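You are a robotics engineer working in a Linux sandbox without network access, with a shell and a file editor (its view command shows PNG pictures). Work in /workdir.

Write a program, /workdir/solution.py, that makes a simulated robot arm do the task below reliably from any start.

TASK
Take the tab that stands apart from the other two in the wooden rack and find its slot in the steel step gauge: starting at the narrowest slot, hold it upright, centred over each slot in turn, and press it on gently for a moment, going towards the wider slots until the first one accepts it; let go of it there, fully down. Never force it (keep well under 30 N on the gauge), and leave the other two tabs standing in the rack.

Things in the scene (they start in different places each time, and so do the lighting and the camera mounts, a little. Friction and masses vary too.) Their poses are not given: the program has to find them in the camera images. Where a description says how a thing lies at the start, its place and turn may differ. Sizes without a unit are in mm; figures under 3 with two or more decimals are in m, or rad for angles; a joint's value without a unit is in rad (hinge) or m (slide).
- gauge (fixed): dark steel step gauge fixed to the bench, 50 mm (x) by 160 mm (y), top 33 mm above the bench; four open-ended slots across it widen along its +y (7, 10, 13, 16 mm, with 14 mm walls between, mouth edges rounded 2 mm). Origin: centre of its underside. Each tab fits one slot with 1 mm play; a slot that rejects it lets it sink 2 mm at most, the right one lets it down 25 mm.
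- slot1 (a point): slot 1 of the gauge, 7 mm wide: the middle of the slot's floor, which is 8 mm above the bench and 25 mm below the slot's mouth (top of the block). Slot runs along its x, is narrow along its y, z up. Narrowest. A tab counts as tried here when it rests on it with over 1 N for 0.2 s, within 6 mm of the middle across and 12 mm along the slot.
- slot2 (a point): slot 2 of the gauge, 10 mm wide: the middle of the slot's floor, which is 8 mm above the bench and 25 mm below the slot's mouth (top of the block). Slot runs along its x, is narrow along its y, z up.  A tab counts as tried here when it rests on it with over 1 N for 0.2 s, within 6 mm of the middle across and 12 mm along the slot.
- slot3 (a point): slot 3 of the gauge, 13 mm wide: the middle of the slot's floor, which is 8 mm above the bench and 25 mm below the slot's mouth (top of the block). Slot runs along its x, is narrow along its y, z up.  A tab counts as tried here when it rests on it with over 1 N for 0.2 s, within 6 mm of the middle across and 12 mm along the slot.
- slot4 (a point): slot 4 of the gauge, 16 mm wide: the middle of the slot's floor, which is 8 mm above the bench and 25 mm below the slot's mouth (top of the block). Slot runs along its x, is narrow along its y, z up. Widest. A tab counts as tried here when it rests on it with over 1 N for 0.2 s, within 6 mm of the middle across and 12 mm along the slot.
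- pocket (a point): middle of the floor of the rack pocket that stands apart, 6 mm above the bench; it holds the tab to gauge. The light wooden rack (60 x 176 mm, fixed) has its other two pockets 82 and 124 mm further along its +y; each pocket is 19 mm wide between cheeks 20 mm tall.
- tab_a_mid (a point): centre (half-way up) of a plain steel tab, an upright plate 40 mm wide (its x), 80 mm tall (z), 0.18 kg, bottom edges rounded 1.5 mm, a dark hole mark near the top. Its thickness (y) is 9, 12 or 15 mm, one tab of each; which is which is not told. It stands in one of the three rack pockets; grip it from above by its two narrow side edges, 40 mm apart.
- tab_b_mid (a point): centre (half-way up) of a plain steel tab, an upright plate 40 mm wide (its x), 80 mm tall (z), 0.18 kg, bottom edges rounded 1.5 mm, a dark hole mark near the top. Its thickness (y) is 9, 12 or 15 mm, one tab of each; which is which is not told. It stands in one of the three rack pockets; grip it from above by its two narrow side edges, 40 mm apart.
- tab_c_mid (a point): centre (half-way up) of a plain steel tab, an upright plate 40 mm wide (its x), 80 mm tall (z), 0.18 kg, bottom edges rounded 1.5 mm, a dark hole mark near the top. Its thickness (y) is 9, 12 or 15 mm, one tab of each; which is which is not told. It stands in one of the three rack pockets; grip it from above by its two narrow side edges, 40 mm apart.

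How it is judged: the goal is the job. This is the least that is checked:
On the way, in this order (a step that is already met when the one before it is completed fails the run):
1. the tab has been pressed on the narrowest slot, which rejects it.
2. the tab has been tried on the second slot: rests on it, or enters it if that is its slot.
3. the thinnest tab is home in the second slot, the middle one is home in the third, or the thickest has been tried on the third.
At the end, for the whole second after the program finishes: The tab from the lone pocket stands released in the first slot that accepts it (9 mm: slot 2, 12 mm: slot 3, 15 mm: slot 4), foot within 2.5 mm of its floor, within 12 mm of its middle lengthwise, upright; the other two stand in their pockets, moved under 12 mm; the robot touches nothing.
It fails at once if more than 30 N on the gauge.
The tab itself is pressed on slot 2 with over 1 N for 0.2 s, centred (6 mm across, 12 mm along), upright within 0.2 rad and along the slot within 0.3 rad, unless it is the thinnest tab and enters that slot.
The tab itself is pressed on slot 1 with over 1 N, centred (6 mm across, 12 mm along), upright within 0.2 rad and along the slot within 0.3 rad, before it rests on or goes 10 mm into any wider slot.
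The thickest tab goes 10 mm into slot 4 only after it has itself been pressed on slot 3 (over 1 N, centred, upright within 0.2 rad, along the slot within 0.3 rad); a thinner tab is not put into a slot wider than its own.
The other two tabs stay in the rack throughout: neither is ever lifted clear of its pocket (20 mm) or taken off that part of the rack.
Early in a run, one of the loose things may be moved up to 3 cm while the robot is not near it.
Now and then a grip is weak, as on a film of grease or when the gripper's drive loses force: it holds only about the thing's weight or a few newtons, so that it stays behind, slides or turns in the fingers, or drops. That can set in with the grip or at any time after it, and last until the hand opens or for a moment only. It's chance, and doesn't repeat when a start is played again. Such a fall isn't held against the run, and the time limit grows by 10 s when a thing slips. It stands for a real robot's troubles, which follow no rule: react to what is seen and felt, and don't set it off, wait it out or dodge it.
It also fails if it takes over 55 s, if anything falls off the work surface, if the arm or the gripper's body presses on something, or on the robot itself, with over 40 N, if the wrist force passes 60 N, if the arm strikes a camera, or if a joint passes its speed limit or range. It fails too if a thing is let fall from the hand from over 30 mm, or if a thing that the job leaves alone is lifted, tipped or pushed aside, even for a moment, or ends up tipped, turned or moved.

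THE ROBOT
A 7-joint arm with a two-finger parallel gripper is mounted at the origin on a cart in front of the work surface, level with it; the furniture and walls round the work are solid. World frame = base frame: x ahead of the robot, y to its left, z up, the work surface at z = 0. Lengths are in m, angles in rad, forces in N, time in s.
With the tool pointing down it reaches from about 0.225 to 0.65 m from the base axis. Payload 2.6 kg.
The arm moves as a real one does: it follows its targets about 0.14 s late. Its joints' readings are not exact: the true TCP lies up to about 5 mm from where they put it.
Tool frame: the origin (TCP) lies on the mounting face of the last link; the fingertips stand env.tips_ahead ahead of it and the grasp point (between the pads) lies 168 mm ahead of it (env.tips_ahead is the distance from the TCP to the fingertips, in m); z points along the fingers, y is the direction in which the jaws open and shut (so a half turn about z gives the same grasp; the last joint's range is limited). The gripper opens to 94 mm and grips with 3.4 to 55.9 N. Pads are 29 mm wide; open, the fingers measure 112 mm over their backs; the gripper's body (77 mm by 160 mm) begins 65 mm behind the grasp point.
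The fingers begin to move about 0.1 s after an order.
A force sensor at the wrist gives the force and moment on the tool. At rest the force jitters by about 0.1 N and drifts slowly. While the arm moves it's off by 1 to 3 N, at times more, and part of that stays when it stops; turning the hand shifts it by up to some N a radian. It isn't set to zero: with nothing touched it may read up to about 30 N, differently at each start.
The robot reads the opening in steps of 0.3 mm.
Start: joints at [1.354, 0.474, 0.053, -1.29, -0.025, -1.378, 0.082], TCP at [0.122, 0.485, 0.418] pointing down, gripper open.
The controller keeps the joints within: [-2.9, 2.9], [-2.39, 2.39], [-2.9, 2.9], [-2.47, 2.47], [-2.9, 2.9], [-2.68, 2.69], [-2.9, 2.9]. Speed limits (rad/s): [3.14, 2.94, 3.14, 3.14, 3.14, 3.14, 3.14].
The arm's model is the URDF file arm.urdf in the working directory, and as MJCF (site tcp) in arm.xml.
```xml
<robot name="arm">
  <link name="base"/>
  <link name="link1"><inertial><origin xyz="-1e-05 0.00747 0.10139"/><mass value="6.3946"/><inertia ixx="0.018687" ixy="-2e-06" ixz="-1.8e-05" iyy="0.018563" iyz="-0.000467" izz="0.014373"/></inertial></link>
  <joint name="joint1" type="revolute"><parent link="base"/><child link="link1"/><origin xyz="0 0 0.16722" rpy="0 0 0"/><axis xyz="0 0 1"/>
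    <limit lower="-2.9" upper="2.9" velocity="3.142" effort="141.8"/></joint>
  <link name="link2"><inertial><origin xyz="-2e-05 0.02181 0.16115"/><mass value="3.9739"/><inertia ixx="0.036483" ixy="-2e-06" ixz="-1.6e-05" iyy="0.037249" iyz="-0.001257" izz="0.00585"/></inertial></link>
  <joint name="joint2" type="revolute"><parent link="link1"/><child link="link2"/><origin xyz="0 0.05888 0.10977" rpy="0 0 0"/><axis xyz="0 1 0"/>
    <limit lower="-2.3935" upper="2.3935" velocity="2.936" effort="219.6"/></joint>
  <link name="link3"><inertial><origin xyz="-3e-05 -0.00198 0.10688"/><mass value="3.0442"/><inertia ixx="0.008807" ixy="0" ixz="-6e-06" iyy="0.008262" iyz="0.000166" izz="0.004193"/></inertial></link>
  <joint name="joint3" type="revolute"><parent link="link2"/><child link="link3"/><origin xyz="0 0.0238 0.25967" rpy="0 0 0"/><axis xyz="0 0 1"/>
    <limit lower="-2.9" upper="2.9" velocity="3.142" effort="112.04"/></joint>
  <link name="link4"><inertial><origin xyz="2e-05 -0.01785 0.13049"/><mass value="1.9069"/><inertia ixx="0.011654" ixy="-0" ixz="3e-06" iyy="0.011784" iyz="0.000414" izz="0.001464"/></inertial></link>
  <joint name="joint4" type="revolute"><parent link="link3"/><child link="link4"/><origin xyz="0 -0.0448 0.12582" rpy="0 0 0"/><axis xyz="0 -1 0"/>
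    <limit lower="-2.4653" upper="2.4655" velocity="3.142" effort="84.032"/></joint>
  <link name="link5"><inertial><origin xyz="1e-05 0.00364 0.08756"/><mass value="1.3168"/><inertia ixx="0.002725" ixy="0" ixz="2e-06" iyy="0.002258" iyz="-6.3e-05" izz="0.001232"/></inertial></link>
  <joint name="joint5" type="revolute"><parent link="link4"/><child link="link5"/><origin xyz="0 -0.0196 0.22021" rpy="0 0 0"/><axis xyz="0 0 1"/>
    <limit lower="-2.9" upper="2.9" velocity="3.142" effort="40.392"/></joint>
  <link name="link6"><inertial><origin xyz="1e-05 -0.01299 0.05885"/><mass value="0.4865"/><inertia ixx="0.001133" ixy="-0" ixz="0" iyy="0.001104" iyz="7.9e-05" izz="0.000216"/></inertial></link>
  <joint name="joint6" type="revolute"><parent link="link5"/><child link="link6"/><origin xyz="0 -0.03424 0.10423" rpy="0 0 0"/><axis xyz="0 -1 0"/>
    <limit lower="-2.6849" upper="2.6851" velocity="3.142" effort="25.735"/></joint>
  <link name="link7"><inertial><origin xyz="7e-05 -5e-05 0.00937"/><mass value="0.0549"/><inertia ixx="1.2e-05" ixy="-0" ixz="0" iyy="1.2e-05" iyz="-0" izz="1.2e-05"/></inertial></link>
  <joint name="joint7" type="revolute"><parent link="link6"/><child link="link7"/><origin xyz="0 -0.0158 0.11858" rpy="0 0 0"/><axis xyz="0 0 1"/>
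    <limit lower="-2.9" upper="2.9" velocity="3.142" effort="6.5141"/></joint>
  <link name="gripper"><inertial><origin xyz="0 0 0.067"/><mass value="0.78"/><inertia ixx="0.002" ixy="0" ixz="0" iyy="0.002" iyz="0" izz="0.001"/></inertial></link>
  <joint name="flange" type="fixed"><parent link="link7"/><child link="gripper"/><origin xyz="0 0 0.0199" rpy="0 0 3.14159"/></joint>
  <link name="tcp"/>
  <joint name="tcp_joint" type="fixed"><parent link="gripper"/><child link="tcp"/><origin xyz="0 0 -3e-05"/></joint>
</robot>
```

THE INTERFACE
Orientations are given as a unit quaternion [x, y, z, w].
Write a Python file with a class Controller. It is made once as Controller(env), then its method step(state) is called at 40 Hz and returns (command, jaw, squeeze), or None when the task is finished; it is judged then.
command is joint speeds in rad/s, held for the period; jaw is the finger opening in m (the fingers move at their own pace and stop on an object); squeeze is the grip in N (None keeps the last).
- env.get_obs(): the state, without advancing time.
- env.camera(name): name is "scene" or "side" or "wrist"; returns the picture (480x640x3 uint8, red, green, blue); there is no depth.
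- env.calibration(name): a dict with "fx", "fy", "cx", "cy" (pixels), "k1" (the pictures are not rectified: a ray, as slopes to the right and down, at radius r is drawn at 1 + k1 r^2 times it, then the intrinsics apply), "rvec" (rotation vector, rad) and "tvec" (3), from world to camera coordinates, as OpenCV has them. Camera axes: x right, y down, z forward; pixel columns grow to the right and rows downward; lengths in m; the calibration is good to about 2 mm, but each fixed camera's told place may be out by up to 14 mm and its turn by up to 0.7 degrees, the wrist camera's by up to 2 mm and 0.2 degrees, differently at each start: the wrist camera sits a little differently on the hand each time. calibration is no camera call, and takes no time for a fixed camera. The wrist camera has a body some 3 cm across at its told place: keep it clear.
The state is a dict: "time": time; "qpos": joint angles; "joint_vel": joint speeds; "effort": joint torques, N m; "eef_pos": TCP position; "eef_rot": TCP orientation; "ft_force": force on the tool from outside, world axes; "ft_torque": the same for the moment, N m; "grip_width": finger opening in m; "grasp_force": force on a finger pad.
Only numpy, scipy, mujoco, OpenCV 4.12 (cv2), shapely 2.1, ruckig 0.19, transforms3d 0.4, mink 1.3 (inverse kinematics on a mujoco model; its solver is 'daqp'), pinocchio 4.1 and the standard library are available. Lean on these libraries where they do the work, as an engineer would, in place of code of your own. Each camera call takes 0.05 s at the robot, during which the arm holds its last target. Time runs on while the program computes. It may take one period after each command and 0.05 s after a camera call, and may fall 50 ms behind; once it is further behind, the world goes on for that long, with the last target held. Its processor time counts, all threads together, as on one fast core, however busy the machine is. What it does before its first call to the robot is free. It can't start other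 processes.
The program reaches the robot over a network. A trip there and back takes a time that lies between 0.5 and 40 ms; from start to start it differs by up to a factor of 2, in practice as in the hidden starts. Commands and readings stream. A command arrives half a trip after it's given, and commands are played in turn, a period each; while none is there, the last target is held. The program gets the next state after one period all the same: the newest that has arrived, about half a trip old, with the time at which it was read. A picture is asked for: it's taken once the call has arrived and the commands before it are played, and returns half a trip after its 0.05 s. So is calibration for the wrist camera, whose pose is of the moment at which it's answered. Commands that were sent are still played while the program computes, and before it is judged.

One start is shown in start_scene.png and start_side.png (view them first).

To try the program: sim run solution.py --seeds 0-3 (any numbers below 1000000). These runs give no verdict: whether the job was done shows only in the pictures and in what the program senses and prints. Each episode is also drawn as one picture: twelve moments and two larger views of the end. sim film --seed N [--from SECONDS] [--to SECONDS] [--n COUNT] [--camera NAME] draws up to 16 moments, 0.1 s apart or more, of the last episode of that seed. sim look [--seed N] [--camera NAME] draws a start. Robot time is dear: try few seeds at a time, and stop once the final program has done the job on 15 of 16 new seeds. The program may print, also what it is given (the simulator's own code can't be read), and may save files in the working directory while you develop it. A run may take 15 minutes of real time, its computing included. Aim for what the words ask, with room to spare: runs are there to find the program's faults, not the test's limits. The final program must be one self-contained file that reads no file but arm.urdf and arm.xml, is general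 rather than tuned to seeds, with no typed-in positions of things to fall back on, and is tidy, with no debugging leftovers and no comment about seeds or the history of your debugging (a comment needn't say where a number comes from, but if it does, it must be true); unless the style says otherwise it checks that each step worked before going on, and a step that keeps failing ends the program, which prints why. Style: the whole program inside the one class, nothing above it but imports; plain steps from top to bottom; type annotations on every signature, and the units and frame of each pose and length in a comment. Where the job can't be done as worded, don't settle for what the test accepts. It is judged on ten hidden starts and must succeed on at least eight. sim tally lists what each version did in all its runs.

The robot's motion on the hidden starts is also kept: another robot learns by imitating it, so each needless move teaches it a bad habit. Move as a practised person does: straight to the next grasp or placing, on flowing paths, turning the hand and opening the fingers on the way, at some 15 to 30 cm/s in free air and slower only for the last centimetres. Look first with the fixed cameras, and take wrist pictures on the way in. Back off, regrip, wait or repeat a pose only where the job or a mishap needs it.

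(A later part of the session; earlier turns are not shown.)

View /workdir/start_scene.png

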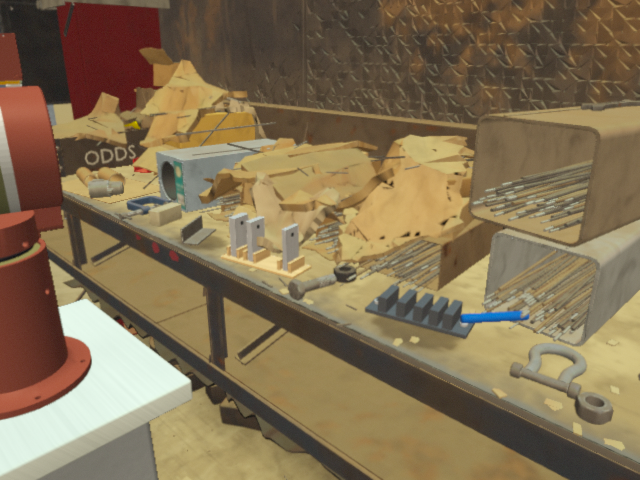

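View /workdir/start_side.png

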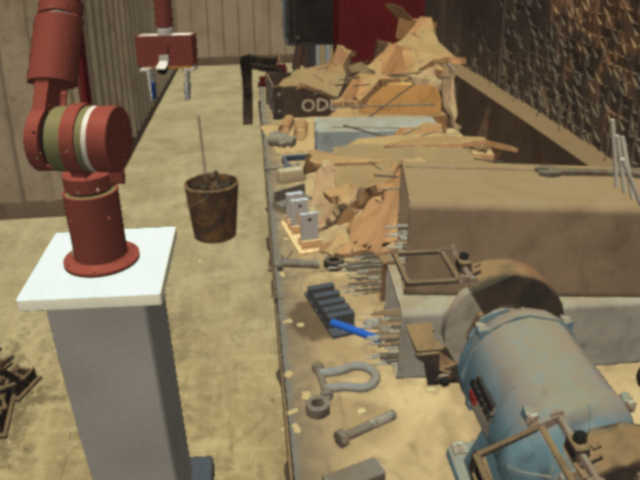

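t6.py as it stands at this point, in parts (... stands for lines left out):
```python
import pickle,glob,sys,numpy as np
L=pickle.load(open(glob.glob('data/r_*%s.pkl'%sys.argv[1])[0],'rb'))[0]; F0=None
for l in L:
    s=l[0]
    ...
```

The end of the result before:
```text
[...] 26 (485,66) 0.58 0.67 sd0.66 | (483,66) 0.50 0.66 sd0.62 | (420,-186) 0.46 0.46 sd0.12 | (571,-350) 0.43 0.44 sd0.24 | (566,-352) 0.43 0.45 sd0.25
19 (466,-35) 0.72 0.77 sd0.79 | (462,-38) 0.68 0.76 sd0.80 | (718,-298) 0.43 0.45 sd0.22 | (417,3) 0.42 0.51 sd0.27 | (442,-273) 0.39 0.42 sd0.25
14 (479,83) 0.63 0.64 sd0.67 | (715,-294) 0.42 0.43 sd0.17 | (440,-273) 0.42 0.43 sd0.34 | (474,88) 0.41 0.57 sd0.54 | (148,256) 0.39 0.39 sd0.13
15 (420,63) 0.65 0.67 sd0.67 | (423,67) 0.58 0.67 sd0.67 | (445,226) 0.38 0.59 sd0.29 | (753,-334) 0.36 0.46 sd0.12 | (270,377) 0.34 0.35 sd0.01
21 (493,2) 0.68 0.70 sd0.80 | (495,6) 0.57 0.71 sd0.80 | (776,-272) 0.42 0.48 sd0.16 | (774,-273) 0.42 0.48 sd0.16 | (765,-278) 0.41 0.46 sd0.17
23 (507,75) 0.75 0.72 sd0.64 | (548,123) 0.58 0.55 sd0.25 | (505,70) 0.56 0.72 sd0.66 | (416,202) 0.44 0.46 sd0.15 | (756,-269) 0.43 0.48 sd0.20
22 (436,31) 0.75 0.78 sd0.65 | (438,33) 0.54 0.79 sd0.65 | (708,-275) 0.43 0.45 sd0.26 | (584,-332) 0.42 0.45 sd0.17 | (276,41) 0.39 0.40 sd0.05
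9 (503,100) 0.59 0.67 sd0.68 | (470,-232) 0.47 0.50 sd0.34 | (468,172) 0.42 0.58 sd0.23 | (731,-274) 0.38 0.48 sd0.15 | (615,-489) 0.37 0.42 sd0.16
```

View /workdir/a.png

```bash
cd /workdir; python3 t6.py 43484 12.2 13; cat > t8.py <<'E'
from off import *
L,P,T,m=pickle.load(open(glob.glob('data/r_*43484.pkl')[0],'rb'))
V={k:C.make_view(P[k]['im'],P[k]['lens'],P[k]['camera']) for k in (7,8,9,11,12,13)}
cv2.imwrite('b.png',np.vstack([np.hstack([P[k]['im'] for k in r]) for r in((7,8),(12,13))])[...,::-1])
E
python3 t8.py
```

View /workdir/b.png

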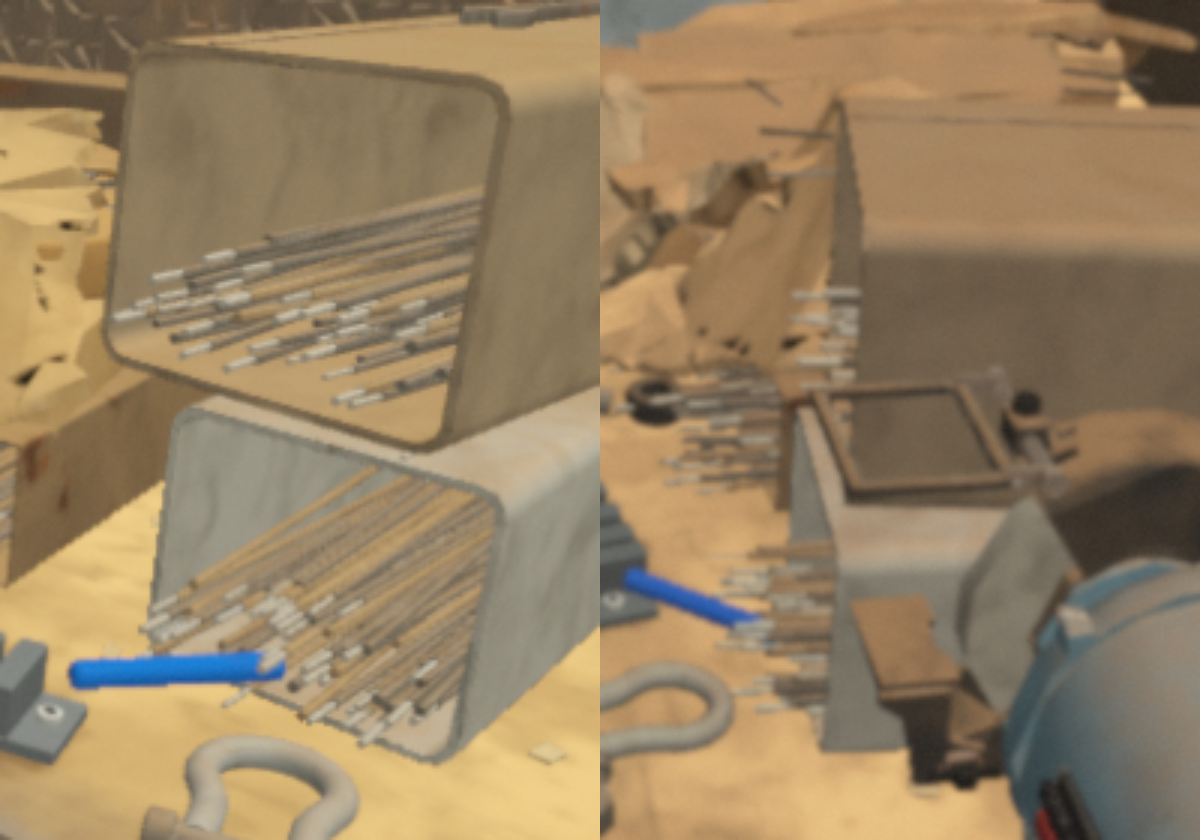

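```text
12.22 let_go [0. 0. 0.] 0.0597 19.5 [ 505.9 -340.1   61.6] [ 504.8 -339.8   62.2] [-3.3  0.2 -0.6]
12.25 let_go [8.7 2.5 7.4] 0.0631 15.0 [ 505.9 -340.1   61.9] [ 502.8 -339.8   62.3] [-3.2  0.5 -0.6]
12.28 let_go [11.8  4.  -1.2] 0.0650 13.8 [ 505.9 -340.1   62.6] [ 501.5 -340.    62.1] [-3.3  0.7 -0.5]
12.30 let_go [3.7 8.1 8.6] 0.0660 18.2 [ 505.9 -340.1   63.7] [ 500.9 -339.9   62.1] [-3.3  0.8 -0.5]
12.32 let_go [6.4 4.6 8.9] 0.0665 16.9 [ 505.9 -340.1   65.3] [ 500.5 -339.9   62. ] [-3.3  0.8 -0.5]
12.35 let_go [3.8 6.3 9.6] 0.0671 18.3 [ 505.9 -340.1   67.4] [ 500.3 -340.    62. ] [-3.3  0.8 -0.5]
12.38 let_go [5.8 5.9 9.5] 0.0673 17.1 [ 505.9 -340.1   70.1] [ 500.2 -339.9   62. ] [-3.3  0.9 -0.5]
12.40 let_go [7.6 3.2 6.6] 0.0673 16.0 [ 505.9 -340.1   73.1] [ 500.1 -339.9   62. ] [-3.3  0.9 -0.5]
12.43 let_go [9.8 1.2 3.3] 0.0676 14.8 [ 505.9 -340.1   76.5] [ 500.  -339.9   62. ] [-3.3  0.9 -0.5]
12.45 let_go [15.1 -2.5 -4.6] 0.0676 12.2 [ 505.9 -340.1   80.1] [ 499.9 -339.8   62. ] [-3.3  0.9 -0.5]
12.47 let_go [ 22.2  -7.  -18.9] 0.0676 8.4 [ 505.9 -340.1   83.8] [ 499.8 -339.7   62.2] [-3.3  0.9 -0.5]
12.50 let_go [ 29.1 -10.6 -30.6] 0.0679 4.7 [ 505.9 -340.1   87.6] [ 499.7 -339.6   62.4] [-3.4  0.9 -0.4]
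12.53 let_go [ 33.5  -9.3 -27.8] 0.0679 2.5 [ 505.9 -340.1   91.3] [ 499.6 -339.4   63. ] [-3.3  1.  -0.4]
12.55 let_go [ 35.9  -7.8 -25.5] 0.0679 1.0 [ 505.9 -340.1   95.1] [ 499.5 -339.3   64.2] [-3.3  1.  -0.4]
12.57 let_go [ 37.   -8.2 -24. ] 0.0679 0.7 [ 505.9 -340.1   98.8] [ 499.5 -339.4   66.2] [-3.4  1.  -0.4]
12.60 let_go [ 37.3  -9.2 -22.9] 0.0679 0.0 [ 505.9 -340.1  102.3] [ 499.7 -339.6   69. ] [-3.4  1.  -0.4]
12.62 let_go [ 37.6  -9.8 -23.5] 0.0679 0.0 [ 505.9 -340.1  105.6] [ 500.  -340.    72.7] [-3.4  1.  -0.5]
12.65 let_go [ 37.4 -10.  -22.8] 0.0679 0.0 [ 505.9 -340.1  108.6] [ 500.5 -340.4   77. ] [-3.4  0.9 -0.5]
12.68 let_go [ 39.6  -9.  -22. ] 0.0681 0.0 [ 505.9 -340.1  111.1] [ 501.1 -341.    81.6] [-3.4  0.8 -0.6]
12.70 let_go [ 39.5  -8.5 -21.8] 0.0681 0.0 [ 505.9 -340.1  113. ] [ 501.8 -341.6   86.4] [-3.4  0.7 -0.7]
12.72 let_go [ 40.2  -7.4 -21.3] 0.0681 0.0 [ 505.9 -340.1  114.5] [ 502.4 -342.1   91. ] [-3.5  0.5 -0.8]
12.75 let_go [ 40.2  -8.2 -20.9] 0.0681 0.0 [ 505.9 -340.1  115.5] [ 502.9 -342.5   95.4] [-3.5  0.4 -0.9]
12.78 let_go [ 39.6  -9.1 -21.3] 0.0681 0.0 [ 505.9 -340.1  116.1] [ 503.1 -342.8   99.4] [-3.5  0.4 -0.9]
12.80 let_go [ 39.4  -8.1 -20.6] 0.0681 0.0 [ 505.9 -340.1  116.4] [ 503.4 -343.   103.1] [-3.5  0.3 -0.9]
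12.82 let_go [ 39.8  -8.4 -21.5] 0.0681 0.0 [ 505.9 -340.1  116.4] [ 503.6 -343.   106.3] [-3.5  0.2 -0.9]
12.85 let_go [ 40.5  -8.1 -21.3] 0.0681 0.0 [ 505.9 -340.1  116.5] [ 503.9 -343.   109.1] [-3.5  0.2 -0.9]
12.88 let_go [ 39.3  -8.6 -22.3] 0.0681 0.0 [ 505.9 -340.1  116.5] [ 504.2 -343.   111.3] [-3.5  0.1 -0.9]
12.90 let_go [ 39.4  -8.5 -21.2] 0.0681 0.0 [ 505.9 -340.1  116.5] [ 504.4 -343.   113.1] [-3.5  0.1 -0.9]
12.93  [ 38.8  -8.9 -21.3] 0.0681 0.0 [ 505.9 -340.1  116.5] [ 504.5 -343.   114.3] [-3.5  0.  -0.9]
```

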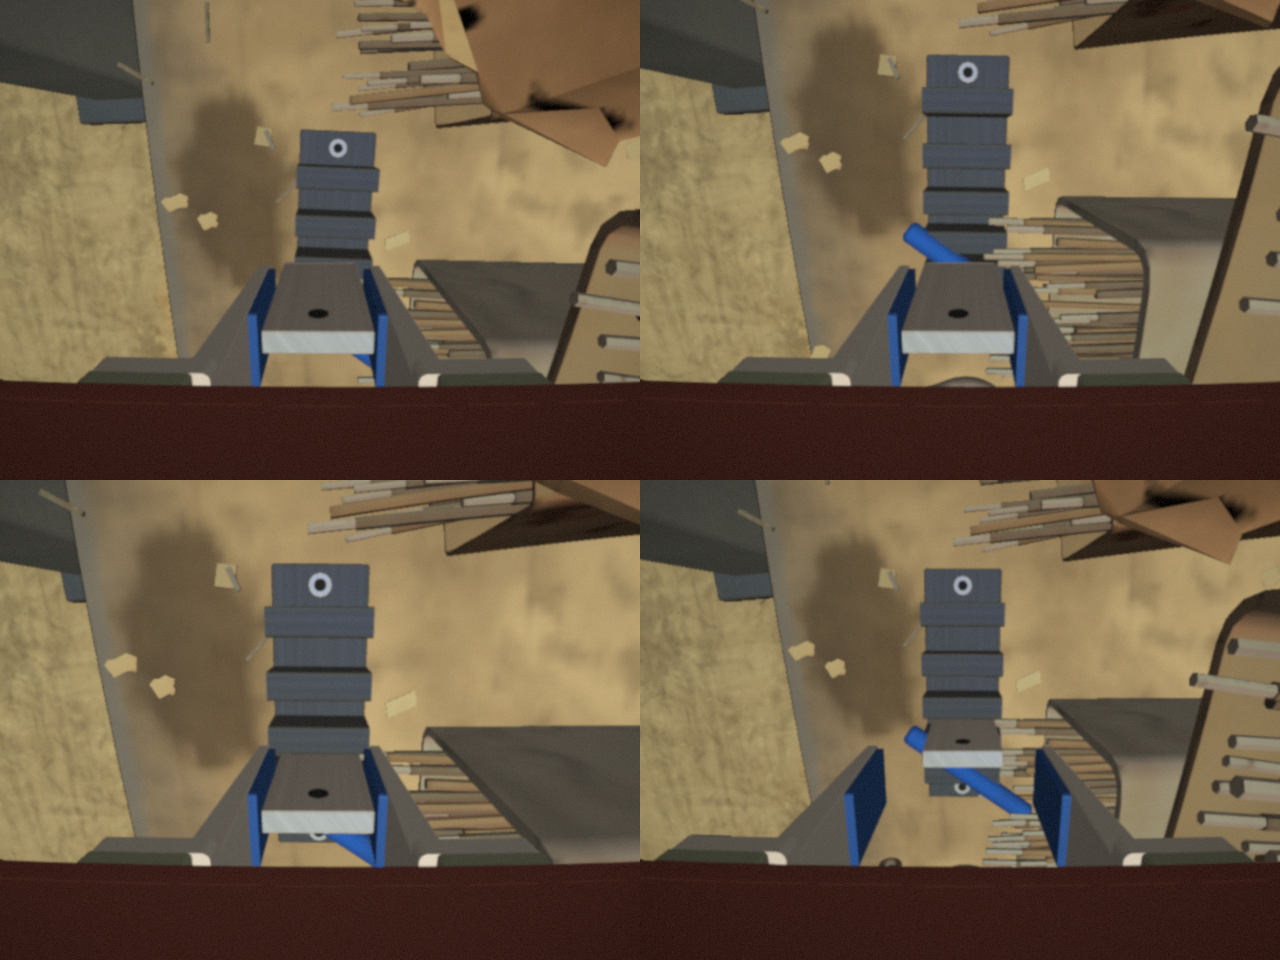

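```bash
cd /workdir; cat >> t8.py <<'E'
print('foot corner',c.unproject(V[8],np.array([418,203]),.003),c.unproject(V[12],np.array([425,252]),.003))
for z in(.1,.11,.12,.13,.14):
    print(z,'top front',[c.unproject(V[k],np.array(p),z)[:2].round(3) for k,p in((8,(508,262)),(8,(500,380)),(13,(482,295)),(13,(478,380)))],'upper',[c.unproject(V[k],np.array(p),z)[:2].round(3) for k,p in((8,(550,380)),(8,(612,128)),(13,(533,380)),(13,(580,150)))])
E
python3 t8.py
```

```text
foot corner [ 0.56854139 -0.33525829  0.003     ] [ 0.56740522 -0.33629513  0.003     ]
0.1 top front [array([ 0.584, -0.346]), array([ 0.585, -0.406]), array([ 0.581, -0.349]), array([ 0.582, -0.397])] upper [array([ 0.61 , -0.408]), array([ 0.623, -0.292]), array([ 0.612, -0.4  ]), array([ 0.622, -0.284])]
0.11 top front [array([ 0.579, -0.343]), array([ 0.58 , -0.398]), array([ 0.577, -0.345]), array([ 0.578, -0.389])] upper [array([ 0.603, -0.4  ]), array([ 0.616, -0.292]), array([ 0.605, -0.392]), array([ 0.615, -0.283])]
0.12 top front [array([ 0.573, -0.339]), array([ 0.575, -0.391]), array([ 0.573, -0.34 ]), array([ 0.573, -0.382])] upper [array([ 0.596, -0.392]), array([ 0.608, -0.292]), array([ 0.599, -0.384]), array([ 0.608, -0.282])]
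0.13 top front [array([ 0.568, -0.336]), array([ 0.569, -0.383]), array([ 0.568, -0.335]), array([ 0.569, -0.374])] upper [array([ 0.589, -0.385]), array([ 0.6  , -0.292]), array([ 0.593, -0.376]), array([ 0.601, -0.282])]
0.14 top front [array([ 0.563, -0.332]), array([ 0.564, -0.376]), array([ 0.564, -0.331]), array([ 0.564, -0.367])] upper [array([ 0.582, -0.377]), array([ 0.592, -0.292]), array([ 0.586, -0.369]), array([ 0.595, -0.281])]
```

```bash
cd /workdir; python3 - <<'E'
from ed import *
rep('''    Steps = Generator[None, None, Any]
''','''    Steps = Generator[None, None, Any]

    class Lost(Exception):
        """The tab is no longer where the program takes it to be."""
''')
between("    GRIP_HEIGHT =","    def __init__",'''    RACK = np.array([[[-0.03, -0.026, -0.006], [0.03, 0.15, 0.02]],  # shape: rack and other two tabs, lone tab's frame
                     [[-0.02, 0.074, 0], [0.02, 0.132, 0.08]]])
    BODY = np.array([[[-0.08, -0.0385, 0.065], [0.08, 0.0385, 0.168]],  # shape: gripper body, camera, wrist; hand frame
                     [[-0.02, 0.03, 0.13], [0.02, 0.085, 0.168]],
                     [[-0.05, -0.05, 0.168], [0.05, 0.05, 0.35]]])
    FINGERTIP = (0.0145, -0.011)  # m, hand y and z of a fingertip's corner
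    DUCTS_X, DUCTS_Y = 0.587, -0.25  # m, world: the solid ducts on the bench lie beyond this x and below this y

    GRIP_HEIGHT = 0.064  # m, tab z of the grasp point; keeps the gripper's body above the lower duct
    CARRY_HEIGHT = 0.058  # m, world z of the tab's foot
    WIDE, NARROW = 0.066, 0.050  # m between the pads: for reaching over the tab, and for letting go
    SQUEEZE, SOFT_SQUEEZE = 40.0, 8.0  # N
    TOUCH, PRESS = 2.0, 5.0  # N: taken as contact, and aimed at when pressing
    TRIES = 4

''')
rep('''        self.jaw = self.state["grip_width"]  # m
''','''        self.jaw, self.squeeze = self.state["grip_width"], self.SQUEEZE  # m, N
''')
rep('''        self.grip = np.eye(4)''','''        self.pocket = np.eye(4)  # pose of the tab in its pocket, world frame; set by survey, refined by approach
        self.bench: Optional[float] = None  # m, world z of the bench as the tab's foot in its pocket shows it
        self.grip = np.eye(4)''')
rep('''        self.gripping = False
        self.zero''','''        self.gripping, self.catches = False, 0
        self.zero''')
rep("self.jaw, self.SQUEEZE\n","self.jaw, self.squeeze\n")
between("    def do_job(","    def lift(",'''    def do_job(self) -> Steps:
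        self.survey()
        yield from self.approach()
        tab, slot = self.pocket, 0
        for _ in range(self.TRIES):
            try:
                if tab is None:
                    tab = yield from self.recover()
                    if self.is_home(tab, slot):
                        break
                yield from self.close_on(tab)
                yield from self.lift(0.008, climb=0.09)
                yield from self.carry_to(slot)
                while not (yield from self.try_slot(slot)):
                    slot += 1
                    yield from self.hop_to(slot)
                yield from self.let_go(slot)
                break
            except self.Lost as mishap:
                print(f"At {self.state['time']:.1f} s {mishap}; looking for it.")
                tab = None
        else:
            raise RuntimeError("the tab keeps getting lost")
        print(f"The {self.thickness * 1000:.0f} mm tab stands in slot {slot + 1}.")

    def survey(self) -> None:
        """Finds the gauge and the lone tab roughly, with the fixed cameras."""
        for _ in range(self.TRIES):
            scene, side = self.look_fixed("scene"), self.look_fixed("side")
            gauge = self.find_on_bench(scene, side, self.GAUGE, 0.0, np.pi)
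            row = self.find_on_bench(scene, side, self.TAB_ROW, self.POCKET_FLOOR, 2 * np.pi)
            if gauge is not None and row is not None:
                self.gauge = max(self.turned(gauge, self.GAUGE, (0, np.pi)), key=lambda way: self.gauge_match(scene, way))
                self.pocket = row
                return
        raise RuntimeError("the fixed cameras do not show both the gauge and the tabs")

    def approach(self) -> Steps:
        """Flies to just above the lone tab, finding it exactly on the way in."""
        self.jaw = self.WIDE
        self.aim(self.facing(self.pocket) @ self.pose(z=0.17), climb=0.045)
        yield from self.until_within(across=0.035)
        for _ in range(self.TRIES):
            view = self.look()
            guesses = self.turned(self.pocket, self.TAB_ROW, np.linspace(-0.15, 0.15, 5))
            self.pocket = self.search(view, self.TAB_ROW, guesses, 0.06)[1]
            tab = self.find_in_pocket(view, self.pocket)
            if tab is not None:
                self.aim(self.facing(tab) @ self.pose(z=0.105), climb=0.14)
                yield from self.until_within(across=0.003, height=0.025)
                tab = self.find_in_pocket(self.look(), tab)
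            if tab is not None:
                self.pocket = tab
                return
            self.aim(self.facing(self.pocket) @ self.pose(z=0.17))
            yield from self.settle()
        raise RuntimeError("the wrist camera does not show the lone tab")

    def close_on(self, tab: np.ndarray) -> Steps:
        """Grips the tab that stands at this pose (world frame), and measures it in the fingers."""
        self.aim(self.facing(tab) @ self.pose(z=self.GRIP_HEIGHT), climb=0.12)
        yield from self.until_within(across=0.001, height=0.002)
        yield from self.close_hand()
        view = self.look()
        guess = view.hand @ self.pose(*(np.linalg.inv(view.hand) @ tab)[:3, 3] * (0, 1, 1))  # centred by the jaws
        fit = self.fit(view, self.tab_shape(self.thickness), guess, (0.003, 0.003, 0.002, 0.004, 0.002, 0, 0.1),
                       lowest=0.035, reaches=(8, 4, 2, 2))
        if fit.match < 0.55:
            raise self.Lost("the tab is not seen between the fingers")
        self.set_thickness(self.thickness * fit.stretch)
        self.grip = self.seen = np.linalg.inv(view.hand) @ fit.pose
        in_pocket = np.linalg.norm((fit.pose - self.pocket)[:3, 3]) < 0.01
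        self.bench = self.tab()[2, 3] - self.POCKET_FLOOR if in_pocket else None

''')
rep('''            if self.locate_gauge(view, self.gauge):
                self.aim_tab''','''            if self.locate_gauge(view, self.gauge):
                if self.bench is not None:  # the gauge stands on the same bench as the rack
                    self.correct_range(self.gauge[2, 3] - self.bench)
                    self.bench = None
                self.aim_tab''')
rep("self.aim_tab(self.slot(slot, 0.008), climb=0.04)","self.aim_tab(self.slot(slot, 0.006), climb=0.045)")
between("    def try_slot(","    def press(",'''    def try_slot(self, slot: int) -> Steps:
        """Presses the tab on the slot. Returns True if it went fully down, False if the slot rejects it.

        The tab's measured thickness tells a rejection from a tab that has merely caught on the mouth.
        """
        too_thick = self.thickness > self.SLOT_WIDTHS[slot]
        for _ in range(self.TRIES):
            yield from self.until_within(across=0.001, height=0.001)
            if self.depth() < 0:
                self.zero = np.median(self.forces, axis=0)
            slip = 0.0  # m
            if self.depth() < 0.004:
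                felt = yield from self.press(self.slot(slot, 0), patience=0.3 if too_thick else 1.2)
                slip += self.track(self.look())
                off = np.linalg.inv(self.slot(slot, 0)) @ self.tab()  # pose, from where it should be
                if too_thick and abs(off[1, 3]) < 0.003 and self.lean() < 0.1 and self.depth() > -0.003:
                    self.correct_range(self.depth() - self.sinkage(slot))
                    if felt:
                        return False
            if self.depth() >= 0.004 and not too_thick:
                room = (self.hand() - self.tab())[2, 3] - 0.02  # m, before the fingertips would meet the gauge
                felt = yield from self.press(self.slot(slot, -min(self.SLOT_DEPTH, room)), patience=1.2)
                self.track(self.look())
                if felt and self.depth() > self.SLOT_DEPTH - 0.003:
                    return True
            if slip > 0.001 or self.depth() >= 0.004:
                yield from self.regrip(self.tab())
            if self.depth() < 0.004:
                yield from self.lift(0.002, climb=0.06)
                self.aim_tab(self.slot(slot, 0.005))
                yield from self.settle()
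                self.locate_gauge(self.look(), self.gauge)
                self.aim_tab(self.slot(slot, 0.003))
        raise RuntimeError(f"the tab will neither rest on slot {slot + 1} nor go down it")

''')
rep('''                resting, speed = 0.0, min(max(speed, 0) + 0.007, 0.025 if gap > 0.007 else 0.007)
''','''                lead = self.hand()[2, 3] - self.path.current_position[2]  # m, of the path below the hand
                resting, speed = 0.0, min(max(speed, 0) + 0.006, 0.025 if gap - max(lead, 0) > 0.004 else 0.006)
''')
rep('''            if gap < -0.005 or self.hand()[2, 3] < self.slot(0, 0.013)[2, 3]:  # or the fingertips near the gauge
''','''            if gap < -0.0045:
''')
rep("`rest` by 5 mm","`rest` by 4.5 mm")
between("    def let_go(","    # ---------------------------------------------------------------- mishaps",'''    def let_go(self, slot: int) -> Steps:
        """Opens the hand, draws it up, and checks that the tab stands in the slot."""
        tab = self.hand() @ self.seen  # pose, world frame
        yield from self.open_hand()
        self.goal[2] += 0.05
        self.climb = 0.15
        yield from self.until_within(height=0.001)
        yield from self.wait(0.15)
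        tab = self.fit_standing(self.look(), tab)
        if tab is None or not self.is_home(tab, slot):
            raise self.Lost(f"the tab is not seen in slot {slot + 1}")

    def close_hand(self) -> Steps:
        """Closes the fingers on the tab's width, anew if they do not squeeze properly."""
        for _ in range(self.TRIES):
            self.jaw = 0.0
            for _ in range(round(0.8 / self.PERIOD)):
                yield
                if self.at_tab_width() and self.state["grasp_force"] > 0.7 * self.squeeze:
                    self.gripping = True
                    return
            if not self.at_tab_width():
                raise self.Lost("the fingers have missed the tab")
            yield from self.open_hand()
        raise RuntimeError("the fingers do not squeeze")

    def open_hand(self) -> Steps:
        self.jaw, self.gripping = self.NARROW, False
        for _ in range(round(1.5 / self.PERIOD)):
            if self.state["grip_width"] > self.NARROW - 0.003:
                return
            yield
        raise RuntimeError("the hand does not open")

''')
between("    def catch_again(","    def track(",'''    def catch_again(self, tab: np.ndarray) -> Steps:
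        """Opens and shuts the fingers before the tab (pose, world frame) can topple off a slot's rounded mouth."""
        self.catches += 1
        self.jaw, self.gripping = self.NARROW, False
        yield from self.wait(self.PERIOD * (1 + self.catches))  # wider each time that it has not helped
        self.jaw = 0.0
        yield from self.wait(0.25)
        yield from self.close_hand()
        view = self.look()
        fit = max((self.fit(view, self.tab_shape(self.thickness), tab @ self.pose(pitch=lean),
                            (0.003, 0.0007, 0.001, 0.004, 0.002, 0.05, 0), lowest=0.045, reaches=(8, 4, 2, 2))
                   for lean in np.linspace(-0.3, 0.3, 13)), key=lambda f: f.match)
        if fit.match < 0.85 or np.linalg.norm((fit.pose - tab)[:3, 3]) > 0.005:
            raise self.Lost("the tab has toppled")
        self.update_grip(np.linalg.inv(view.hand) @ fit.pose)

    def recover(self) -> Steps:
        """Finds the lost tab, stands it up if it lies, and hovers over it. Returns its pose (world frame)."""
        self.jaw, self.squeeze, self.gripping = self.NARROW, self.SQUEEZE, False
        yield from self.halt()
        above = self.facing(self.pose(*self.goal[:2], 0.19, self.goal[3]))  # pose of the hand, world frame
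        self.goal[2], self.climb = above[2, 3], 0.2
        yield from self.until_within(height=0.04)
        for shift in (0, 0.09, -0.09):
            self.aim(self.pose(y=shift) @ above)
            yield from self.settle()
            tab = self.find_lost(self.look())
            if tab is not None:
                break
        else:
            raise RuntimeError("the tab is nowhere in sight, or lies so that its edges cannot be gripped")
        if tab[2, 2] < 0.9:
            return (yield from self.stand_up(tab))
        self.jaw = self.NARROW + 0.006
        self.aim(self.facing(tab) @ self.pose(z=0.11), climb=0.12)
        yield from self.settle()
        return self.refit(self.look(), tab).pose

    def stand_up(self, tab: np.ndarray) -> Steps:
        """Takes the lying tab (pose, world frame) with a slanted hand and stands it on the bench; returns that pose."""
        tab, slant, spot = self.plan_stand_up(tab)
        self.jaw = self.WIDE - 0.006
        self.aim(self.pose(z=0.08) @ self.slanted_grasp(tab, slant), climb=0.06)
        yield from self.settle()
        tab = self.refit(self.look(), tab).pose
        grasp = self.slanted_grasp(tab, slant)  # pose of the hand, world frame
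        self.grip = np.linalg.inv(grasp) @ tab
        self.aim(self.pose(z=0.008) @ grasp, climb=0.1)
        yield from self.settle()
        self.zero = np.median(self.forces, axis=0)
        if (yield from self.press(self.pose(z=0.005) @ tab, patience=0)):
            self.nudge([0, 0, 0.002])

        self.squeeze = self.SOFT_SQUEEZE  # the fingers may meet the gauge in place of the tab
        for _ in range(self.TRIES):
            self.jaw = 0.0
            yield from self.wait(0.6)
            if self.at_tab_width():
                break
            self.jaw, too_low = self.WIDE - 0.006, self.state["grip_width"] > 0.04
            yield from self.wait(0.4)
            self.nudge([0, 0, 0.0025 if too_low else -0.0025])
        self.squeeze = self.SQUEEZE
        yield from self.close_hand()

        self.grip = np.linalg.inv(self.hand()) @ tab
        self.goal[2], self.climb = 0.15, 0.12
        yield from self.until_within(height=0.04)
        self.aim_tab(self.pose(z=0.07) @ spot)
        yield from self.until_within(across=0.01)
        view = self.look()
        self.grip = self.seen = np.linalg.inv(view.hand) @ self.refit(view, view.hand @ self.grip).pose
        yield from self.set_down(spot)
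        tab = self.upright(self.tab())
        yield from self.open_hand()
        self.goal[2], self.climb = self.goal[2] + 0.08, 0.15
        yield from self.until_within(height=0.015)
        self.jaw = self.WIDE
        self.aim(self.facing(tab) @ self.pose(z=0.115))
        yield from self.settle()
        tab = self.find_lost(self.look())
        if tab is None or tab[2, 2] < 0.9:
            raise self.Lost("the tab has not stayed upright")
        return tab

    def plan_stand_up(self, tab: np.ndarray) -> tuple[np.ndarray, float, np.ndarray]:
        """Chooses how to stand up the lying tab (pose, world frame) within reach and clear of everything.

        Returns its pose or half turn, the hand's slant to it (rad), and the pose to stand it at (world frame).
        """
        between = np.linspace(self.gauge[:2, 3], self.pocket[:2, 3], 11)  # m, world frame
        places = sorted([self.apply(tab, self.TAB_TOP / 2)[:2], *between], key=lambda p: np.linalg.norm(p - tab[:2, 3]))
        for share, way in itertools.product((0.5, 0.62, 0.4, 0.75), (tab, tab @ self.pose(yaw=np.pi))):
            slant = share * np.arctan2(-way[2, 1], way[2, 2])
            grasp = self.slanted_grasp(way, slant)
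            if not (self.is_clear(grasp) and self.can_reach([grasp])):
                continue
            for turn, place in itertools.product((0, 0.5, -0.5, 1, -1, 1.5, -1.5), places):
                spot = self.pose(*place, 0, self.vector(grasp)[3] + turn)
                hand = spot @ np.linalg.inv(way) @ grasp
                if (self.is_clear(hand) and self.is_clear(spot, np.array([[[-0.04, -0.02, 0.011], [0.04, 0.02, 0.08]]]))
                        and self.can_reach([grasp, hand, self.facing(spot) @ self.pose(z=0.115)])):
                    return way, slant, spot
        raise RuntimeError("the fallen tab lies where the hand cannot stand it up")

    def slanted_grasp(self, tab: np.ndarray, slant: float) -> np.ndarray:
        """The hand's pose with its lower fingertip corner 3 mm above the underside of the lying tab (world frame)."""
        corner = tab @ self.pose(y=np.sign(tab[2, 1]) * (0.003 - self.thickness / 2), z=0.052, pitch=slant)
        return corner @ self.pose(y=np.sign(corner[2, 1]) * self.FINGERTIP[0], z=-self.FINGERTIP[1])

    def is_clear(self, pose: np.ndarray, shape: np.ndarray = BODY) -> bool:
        """Whether the shape at this pose (world frame) keeps 1 cm from the bench, gauge and rack, and off the ducts."""
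        shares = np.array(list(itertools.product(np.linspace(0, 1, 6), repeat=3)))
        points = self.apply(pose, np.vstack([low + shares * (high - low) for low, high in shape]))  # m, world frame
        for thing, thing_pose in ((self.GAUGE, self.gauge), (self.RACK, self.pocket)):
            local = self.apply(np.linalg.inv(thing_pose), points)[:, None]
            if ((local > thing[:, 0] - 0.01) & (local < thing[:, 1] + 0.01)).all(-1).any():
                return False
        return points[:, 2].min() > 0.01 and not ((points[:, 0] > self.DUCTS_X) & (points[:, 1] < self.DUCTS_Y)).any()

    def can_reach(self, hands: Sequence[np.ndarray]) -> bool:
        """Whether the arm can take the hand through these poses (world frame) in turn."""
        arm, start = mink.Configuration(self.arm.model, self.arm.q), self.goal
        for hand in hands:
            for point in [*np.linspace(start, self.vector(hand), 30)] + 5 * [self.vector(hand)]:
                self.move_joints(arm, point, 0.1)
            if np.linalg.norm(self.reach.compute_error(arm)) > 0.001 or abs(arm.q[3]) < 0.3:  # or the elbow is straight
                return False
            start = self.vector(hand)
        return True

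''')
rep("pads = self.pose(z=0.06)","pads = self.pose(z=0.066)")
rep("lowest=-0.015, reaches=(5, 3, 2))","lowest=-0.021, reaches=(5, 3, 2))")
rep("np.arange(-0.036, 0.025, 0.006)","np.arange(-0.024, 0.031, 0.006)")
rep('''                       (0.003, 0.005, 0.008, 0.004, 0.002, 0.02, 0), reaches=(3, 2, 2))
        if fit.match > 0.9:
            self.grip = self.seen = np.linalg.inv(view.hand) @ fit.pose
''','''                       (0.003, 0.005, 0.008, 0.004, 0.002, 0.003, 0), reaches=(3, 2, 2))
        if fit.match > 0.9:
            grip = np.linalg.inv(view.hand) @ fit.pose
            if self.bench is not None:
                self.bench += (grip - self.grip)[2, 3]
            self.grip = self.seen = grip
''')
rep('''        """The tab's pose (world frame) or its half turn, whichever is nearer to the hand's heading."""
        return tab if tab[:2, 0] @ self.hand()[:2, 0] > 0 else tab @ self.pose(yaw=np.pi)
''','''        """The tab's pose (world frame) or its half turn: the one that the last joint can reach with less turning."""
        heading = np.arctan2(tab[1, 3], tab[0, 3]) - 0.35  # rad, world frame
        return tab if tab[:2, 0] @ (np.cos(heading), np.sin(heading)) > 0 else tab @ self.pose(yaw=np.pi)

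    def at_tab_width(self) -> bool:
        return 0.037 < self.state["grip_width"] < 0.043

    def is_home(self, tab: np.ndarray, slot: int) -> bool:
        """Whether a tab seen at this pose (world frame) stands down in the slot, and fits it."""
        off = np.abs((np.linalg.inv(self.slot(slot, -self.SLOT_DEPTH)) @ tab)[:3, 3])  # m
        return self.thickness < self.SLOT_WIDTHS[slot] and tab[2, 2] > 0.98 and (off < (0.015, 0.006, 0.009)).all()
''')
between("    def find_on_bench(","    def gauge_match(",'''    def find_on_bench(self, scene: SimpleNamespace, side: SimpleNamespace, shape: np.ndarray, height: float,
                      turn: float) -> Optional[np.ndarray]:
        """Tries the shape all over the arm's reach, its origin at world z `height` (m), turned by up to `turn` (rad).

        Returns the pose (world frame) that both cameras agree on best, averaged over the two.
        """
        rough = []
        for x, y in itertools.product(np.arange(0.3, 0.65, 0.15), np.arange(-0.45, 0.46, 0.15)):
            guess = self.pose(x, y - shape[..., 1].mean(), height)
            score, pose = self.search(scene, shape, self.turned(guess, shape, np.arange(0, turn, 0.3)), 0.08)
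            if 0.225 < np.hypot(*pose[:2, 3]) < 0.7:
                rough.append((score, pose))
        best = (0.0, None)
        for _, pose in sorted(rough, key=lambda found: -found[0])[:5]:
            turns = np.add.outer((0, np.pi), np.linspace(-0.2, 0.2, 9)).ravel()
            score, pose = self.search(scene, shape, self.turned(pose, shape, turns), 0.04)
            side_score, side_pose = self.search(side, shape, [pose], 0.04)
            if score + side_score / 2 > best[0]:
                pose[:2, 3] += (side_pose - pose)[:2, 3] / 2 if side_score > 0.5 else 0
                best = (score + side_score / 2, pose)
        return best[1] if best[0] > 0.75 else None

''')
between("    def find_standing(","    def fit_standing(",'''    def find_in_pocket(self, view: SimpleNamespace, guess: np.ndarray) -> Optional[np.ndarray]:
        """The pose (world frame) of an upright tab within some 35 mm of the guess, if the wrist view shows one."""
        shape = self.TAB_ROW[:1]
        _, guess = self.search(view, shape, self.turned(guess, shape, np.linspace(-0.2, 0.2, 5)), 0.035)
        fit = self.fit(view, self.tab_shape(0.012), guess, (0.01, 0.01, 0.003, 0.2, 0, 0, 0.3), lowest=0.035)
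        if fit.match < 0.55:
            return None
        self.set_thickness(0.012 * fit.stretch)
        return fit.pose

    def find_lost(self, view: SimpleNamespace) -> Optional[np.ndarray]:
        """The pose (world frame) of the tab, standing or lying, found by the bright face that it turns upwards."""
        dimmest = view.rgb.min(-1)
        bright = view.steel * np.clip(3 * (dimmest / np.percentile(dimmest[::8, ::8], 70) - 1.2), 0, 1)
        for screen, pose in view.screens + [(self.RACK[1:] + [[-0.01], [0.01]], self.pocket)]:
            self.paint(bright, self.corner_pixels(view, screen, pose), 0.0)
        faces = SimpleNamespace(**{**vars(view), "steel": bright})
        whole = self.tab_shape(self.thickness)
        top = np.maximum(whole, (-1, -1, 0.079))
        _, _, stats, centres = cv2.connectedComponentsWithStats((bright > 0.5).astype(np.uint8))
        best = (0.0, None)
        for centre in centres[1:][stats[1:, cv2.CC_STAT_AREA] > 250]:
            for (shape, pitch, middle), support in itertools.product(
                    ((top, 0, 0.08), (whole, np.pi / 2, self.thickness / 2)), (0.003, 0.018, self.MOUTH)):
                place = self.unproject(view, centre, support + middle)  # m, world frame
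                guess = self.pose(*place, pitch=pitch) @ self.pose(*-shape.mean((0, 1)))
                score, guess = self.search(faces, shape, self.turned(guess, shape, np.arange(0, np.pi, 0.13)), 0.02)
                if score > 0.4 and 0.225 < np.hypot(*place[:2]) < 0.7:
                    fit = self.refit(view, guess, strict=False)
                    best = max(best, (score + fit.match * (fit.match > 0.6), fit.pose), key=lambda found: found[0])
        if best[0] < 1.1:
            return None
        tab = best[1]
        if tab[2, 2] < 0.7:  # the hole mark tells a lying tab's top from its foot
            face = np.sign(tab[2, 1]) * self.thickness / 2
            marks = self.project(view, self.apply(tab, np.array([[0, face, 0.065], [0, face, 0.015]])))
            near_top, near_foot = (cv2.getRectSubPix(dimmest, (9, 9), tuple(mark)).min() for mark in marks)
            if near_foot < near_top:
                tab = tab @ self.pose(z=0.08, roll=np.pi)
        return tab

    def refit(self, view: SimpleNamespace, guess: np.ndarray, strict: bool = True) -> SimpleNamespace:
        """Fits the tab, at any slant, near this pose (world frame); if `strict`, it counts as lost when that fails."""
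        standing = guess[2, 2] > 0.99 and not self.gripping
        middle = self.pose(z=0.04)  # pose, tab frame
        fit = max((self.fit(view, self.tab_shape(self.thickness) - middle[:3, 3], guess @ middle @ self.pose(pitch=tilt),
                            (0.008, 0.008, 0.008, 0.1, 0, 0, 0) if standing else (0.008, 0.008, 0.008, 0.03, 0.1, 0.03, 0),
                            lowest=0.005 if standing else -1, reaches=(8, 4, 2, 2))
                   for tilt in ((0,) if standing else (0, -0.2, 0.2))), key=lambda f: f.match)
        if strict and fit.match < 0.6:
            raise self.Lost("the tab is not seen where it was")
        fit.pose = fit.pose @ np.linalg.inv(middle)
        return fit

''')
between("    def aim(","    def aim_tab(",'''    def aim(self, hand: np.ndarray, climb: Optional[float] = None) -> None:
        """Bends the path towards this hand pose (world frame), at up to `climb` m/s along world z.

        Where the gripper's body would meet the ducts, the hand keeps back along the jaws' line (a slot's length).
        """
        corners = self.apply(hand, self.BODY[0, self.CORNERS, range(3)])  # m, world frame
        intrusion = np.max(corners[corners[:, 1] < self.DUCTS_Y, 0] - self.DUCTS_X, initial=0)  # m
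        back = hand[:3, 0] / hand[0, 0] if abs(hand[0, 0]) > 0.7 else np.array([1, 0, 0])  # world axes
        self.goal = self.vector(self.pose(*-intrusion * back) @ hand)
        self.climb = climb or self.climb

''')
between("        self.reach.set_target(","    # ---------------------------------------------------------------- poses and",'''        return self.move_joints(self.arm, self.next.new_position, self.PERIOD)

    def move_joints(self, arm: mink.Configuration, point: Sequence[float], seconds: float) -> np.ndarray:
        """Moves the model arm towards a point of the path (m and rad, world frame); returns its speeds (rad/s)."""
        self.reach.set_target(mink.SE3.from_matrix(self.pose(*point) @ np.linalg.inv(self.HAND_IN_TOOL)))
        speeds = mink.solve_ik(arm, [self.reach, self.elbow], seconds, "daqp", 1e-6, limits=self.limits)
        arm.integrate_inplace(speeds, seconds)
        return speeds

''')
import ed
ed.s=ed.s.replace("raise LookupError(","raise self.Lost(").replace("throw(LookupError(","throw(self.Lost(")
save()
E
cat > t4.py <<'E'
from off import *
for sc,sd in fixed():
    t=time.process_time()
    T=c.find_on_bench(sc,sd,c.TAB_ROW,.006,2*np.pi); G=c.find_on_bench(sc,sd,c.GAUGE,0,np.pi)
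    print(f(T),f(G),round(time.process_time()-t,2))
for n,k,t in(('08430',14,.012),('08430',15,.012),('37517',22,.015),('37517',21,.015),('28096',15,.012),('43785',-1,.012),('43484',-1,.009),('81979',-1,.015),('81191',3,.009),('81191',2,.009)):
    L,P,T,m=pickle.load(open((glob.glob('old/r_*%s.pkl'%n)+glob.glob('data/r_*%s.pkl'%n))[0],'rb')); p=P[k]
    v=C.make_view(p['im'],p['lens'],p['camera']); v.screens=[(c.hand_shape(p['state']['grip_width']),p['camera']@np.linalg.inv(m))]
    c.thickness=t; c.gripping=False; c.pocket=P[4]['camera']@np.linalg.inv(m)@c.pose(z=-.052)
    t0=time.process_time(); r=c.find_lost(v); print(n,k,r is not None and f(r),f(p['gauge']),round(time.process_time()-t0,2))
print('duct corner check')
E
python3 t4.py
```

```text
[460.5, -20.1, 6.0, 5.7, 0.0, 0.0] [447.5, -284.2, -0.0, 11.5, 0.0, 0.0] 0.96
[463.5, -1.8, 6.0, 8.6, 0.0, 0.0] [511.5, -275.6, -0.0, -13.8, 0.0, 0.0] 0.88
[460.3, 131.9, 6.0, -5.7, 0.0, 0.0] [457.0, -211.1, -0.0, -11.0, 0.0, 0.0] 0.91
[435.8, 16.7, 6.0, -2.9, 0.0, 0.0] [489.2, -226.0, -0.0, -8.1, 0.0, 0.0] 0.69
[441.7, -28.7, 6.0, 0.0, 0.0, 0.0] [451.2, -263.9, -0.0, -5.2, 0.0, 0.0] 0.73
[512.2, 106.9, 6.0, 17.2, 0.0, 0.0] [464.0, -163.9, -0.0, -2.9, 0.0, 0.0] 0.75
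[479.0, 25.3, 6.0, 20.1, 0.0, 0.0] [450.8, -249.2, -0.0, 5.7, 0.0, 0.0] 0.7
[475.3, 97.4, 6.0, 17.2, 0.0, 0.0] [459.4, -297.0, -0.0, 8.6, 0.0, 0.0] 0.87
[509.2, 2.0, 6.0, 11.5, 0.0, 0.0] [505.8, -306.1, -0.0, -11.0, 0.0, 0.0] 0.92
[428.4, -31.9, 6.0, -2.9, 0.0, 0.0] [461.4, -312.3, -0.0, -13.8, 0.0, 0.0] 0.96
[433.4, 50.3, 6.0, 0.0, 0.0, 0.0] [492.5, -210.4, -0.0, -8.1, 0.0, 0.0] 0.88
[461.1, 96.1, 6.0, 5.7, 0.0, 0.0] [486.5, -179.6, -0.0, -8.1, 0.0, 0.0] 0.8
[463.8, 65.3, 6.0, 8.6, 0.0, 0.0] [434.1, -235.9, 0.0, 8.6, 0.0, 0.0] 0.88
[467.9, -29.6, 6.0, 11.5, 0.0, 0.0] [478.9, -288.1, -0.0, -13.8, 0.0, 0.0] 0.77
[418.2, 115.8, 6.0, -13.4, 0.0, 0.0] [455.7, -294.4, -0.0, -13.8, 0.0, 0.0] 0.8
[460.4, -11.2, 6.0, 0.0, 0.0, 0.0] [426.2, -228.2, -0.0, -2.4, 0.0, 0.0] 0.77
[474.2, -39.5, 6.0, 2.9, 0.0, 0.0] [504.8, -322.8, -0.0, -2.4, 0.0, 0.0] 0.86
[463.8, 65.3, 6.0, 8.6, 0.0, 0.0] [434.1, -235.9, 0.0, 8.6, 0.0, 0.0] 0.83
[487.8, 74.3, 6.0, 14.3, 0.0, 0.0] [472.6, -190.8, -0.0, -5.2, 0.0, 0.0] 0.84
[467.9, -29.6, 6.0, 11.5, 0.0, 0.0] [478.9, -288.1, -0.0, -13.8, 0.0, 0.0] 0.8
[474.1, 108.9, 6.0, 20.1, 0.0, 0.0] [474.0, -267.2, -0.0, -13.8, 0.0, 0.0] 0.83
[432.6, 95.2, 6.0, 2.9, 0.0, 0.0] [430.3, -284.9, -0.0, 5.7, 0.0, 0.0] 0.81
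[484.9, -9.2, 6.0, 14.3, 0.0, 0.0] [438.9, -232.8, -0.0, 0.0, 0.0, 0.0] 0.84
[485.6, 44.7, 6.0, 2.9, 0.0, 0.0] [493.7, -327.5, -0.0, -11.0, 0.0, 0.0] 0.9
[443.2, 25.5, 6.0, -13.4, 0.0, 0.0] [477.4, -318.4, -0.0, 0.0, 0.0, 0.0] 0.96
[489.1, 95.6, 6.0, 14.3, 0.0, 0.0] [501.9, -253.0, -0.0, -13.8, 0.0, 0.0] 0.8
08430 14 [453.1, -274.5, 44.0, -171.4, 1.1, 93.4] [446.2, -238.2, 2.4, 8.3, -0.1, -0.1] 0.34
08430 15 [453.4, -274.0, 44.5, -171.6, 0.2, 91.7] [446.2, -238.2, 2.4, 8.3, -0.1, -0.1] 0.36
37517 22 [467.8, -331.9, 43.0, 166.8, 0.5, 91.8] [470.0, -314.1, 0.5, -13.4, -0.0, -0.1] 0.39
37517 21 [467.1, -332.4, 43.0, 166.7, 0.4, 92.6] [470.0, -314.1, 0.5, -13.4, -0.0, -0.1] 0.24
28096 15 [491.4, -364.3, 40.6, 170.3, 0.8, 91.8] [496.9, -324.1, 1.4, -9.8, -0.1, 0.1] 0.24
43785 -1 [436.3, -227.1, 5.5, 10.5, 0.0, 0.0] [437.0, -233.2, 2.5, 10.4, -0.1, -0.0] 0.17
43484 -1 [505.4, -341.1, 7.6, -3.5, 0.0, 0.0] [506.4, -322.0, 3.7, -3.7, -0.0, -0.0] 0.13
81979 -1 [496.3, -285.6, 9.2, 168.4, 0.0, 0.0] [488.9, -320.5, 3.1, -11.6, -0.1, -0.0] 0.14
81191 3 [442.8, 77.1, 3.4, -176.7, 0.0, 0.0] [429.9, -284.4, -0.0, 5.7, 0.0, 0.0] 0.14
81191 2 False [429.9, -284.4, -0.0, 5.7, 0.0, 0.0] 0.13
duct corner check
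```

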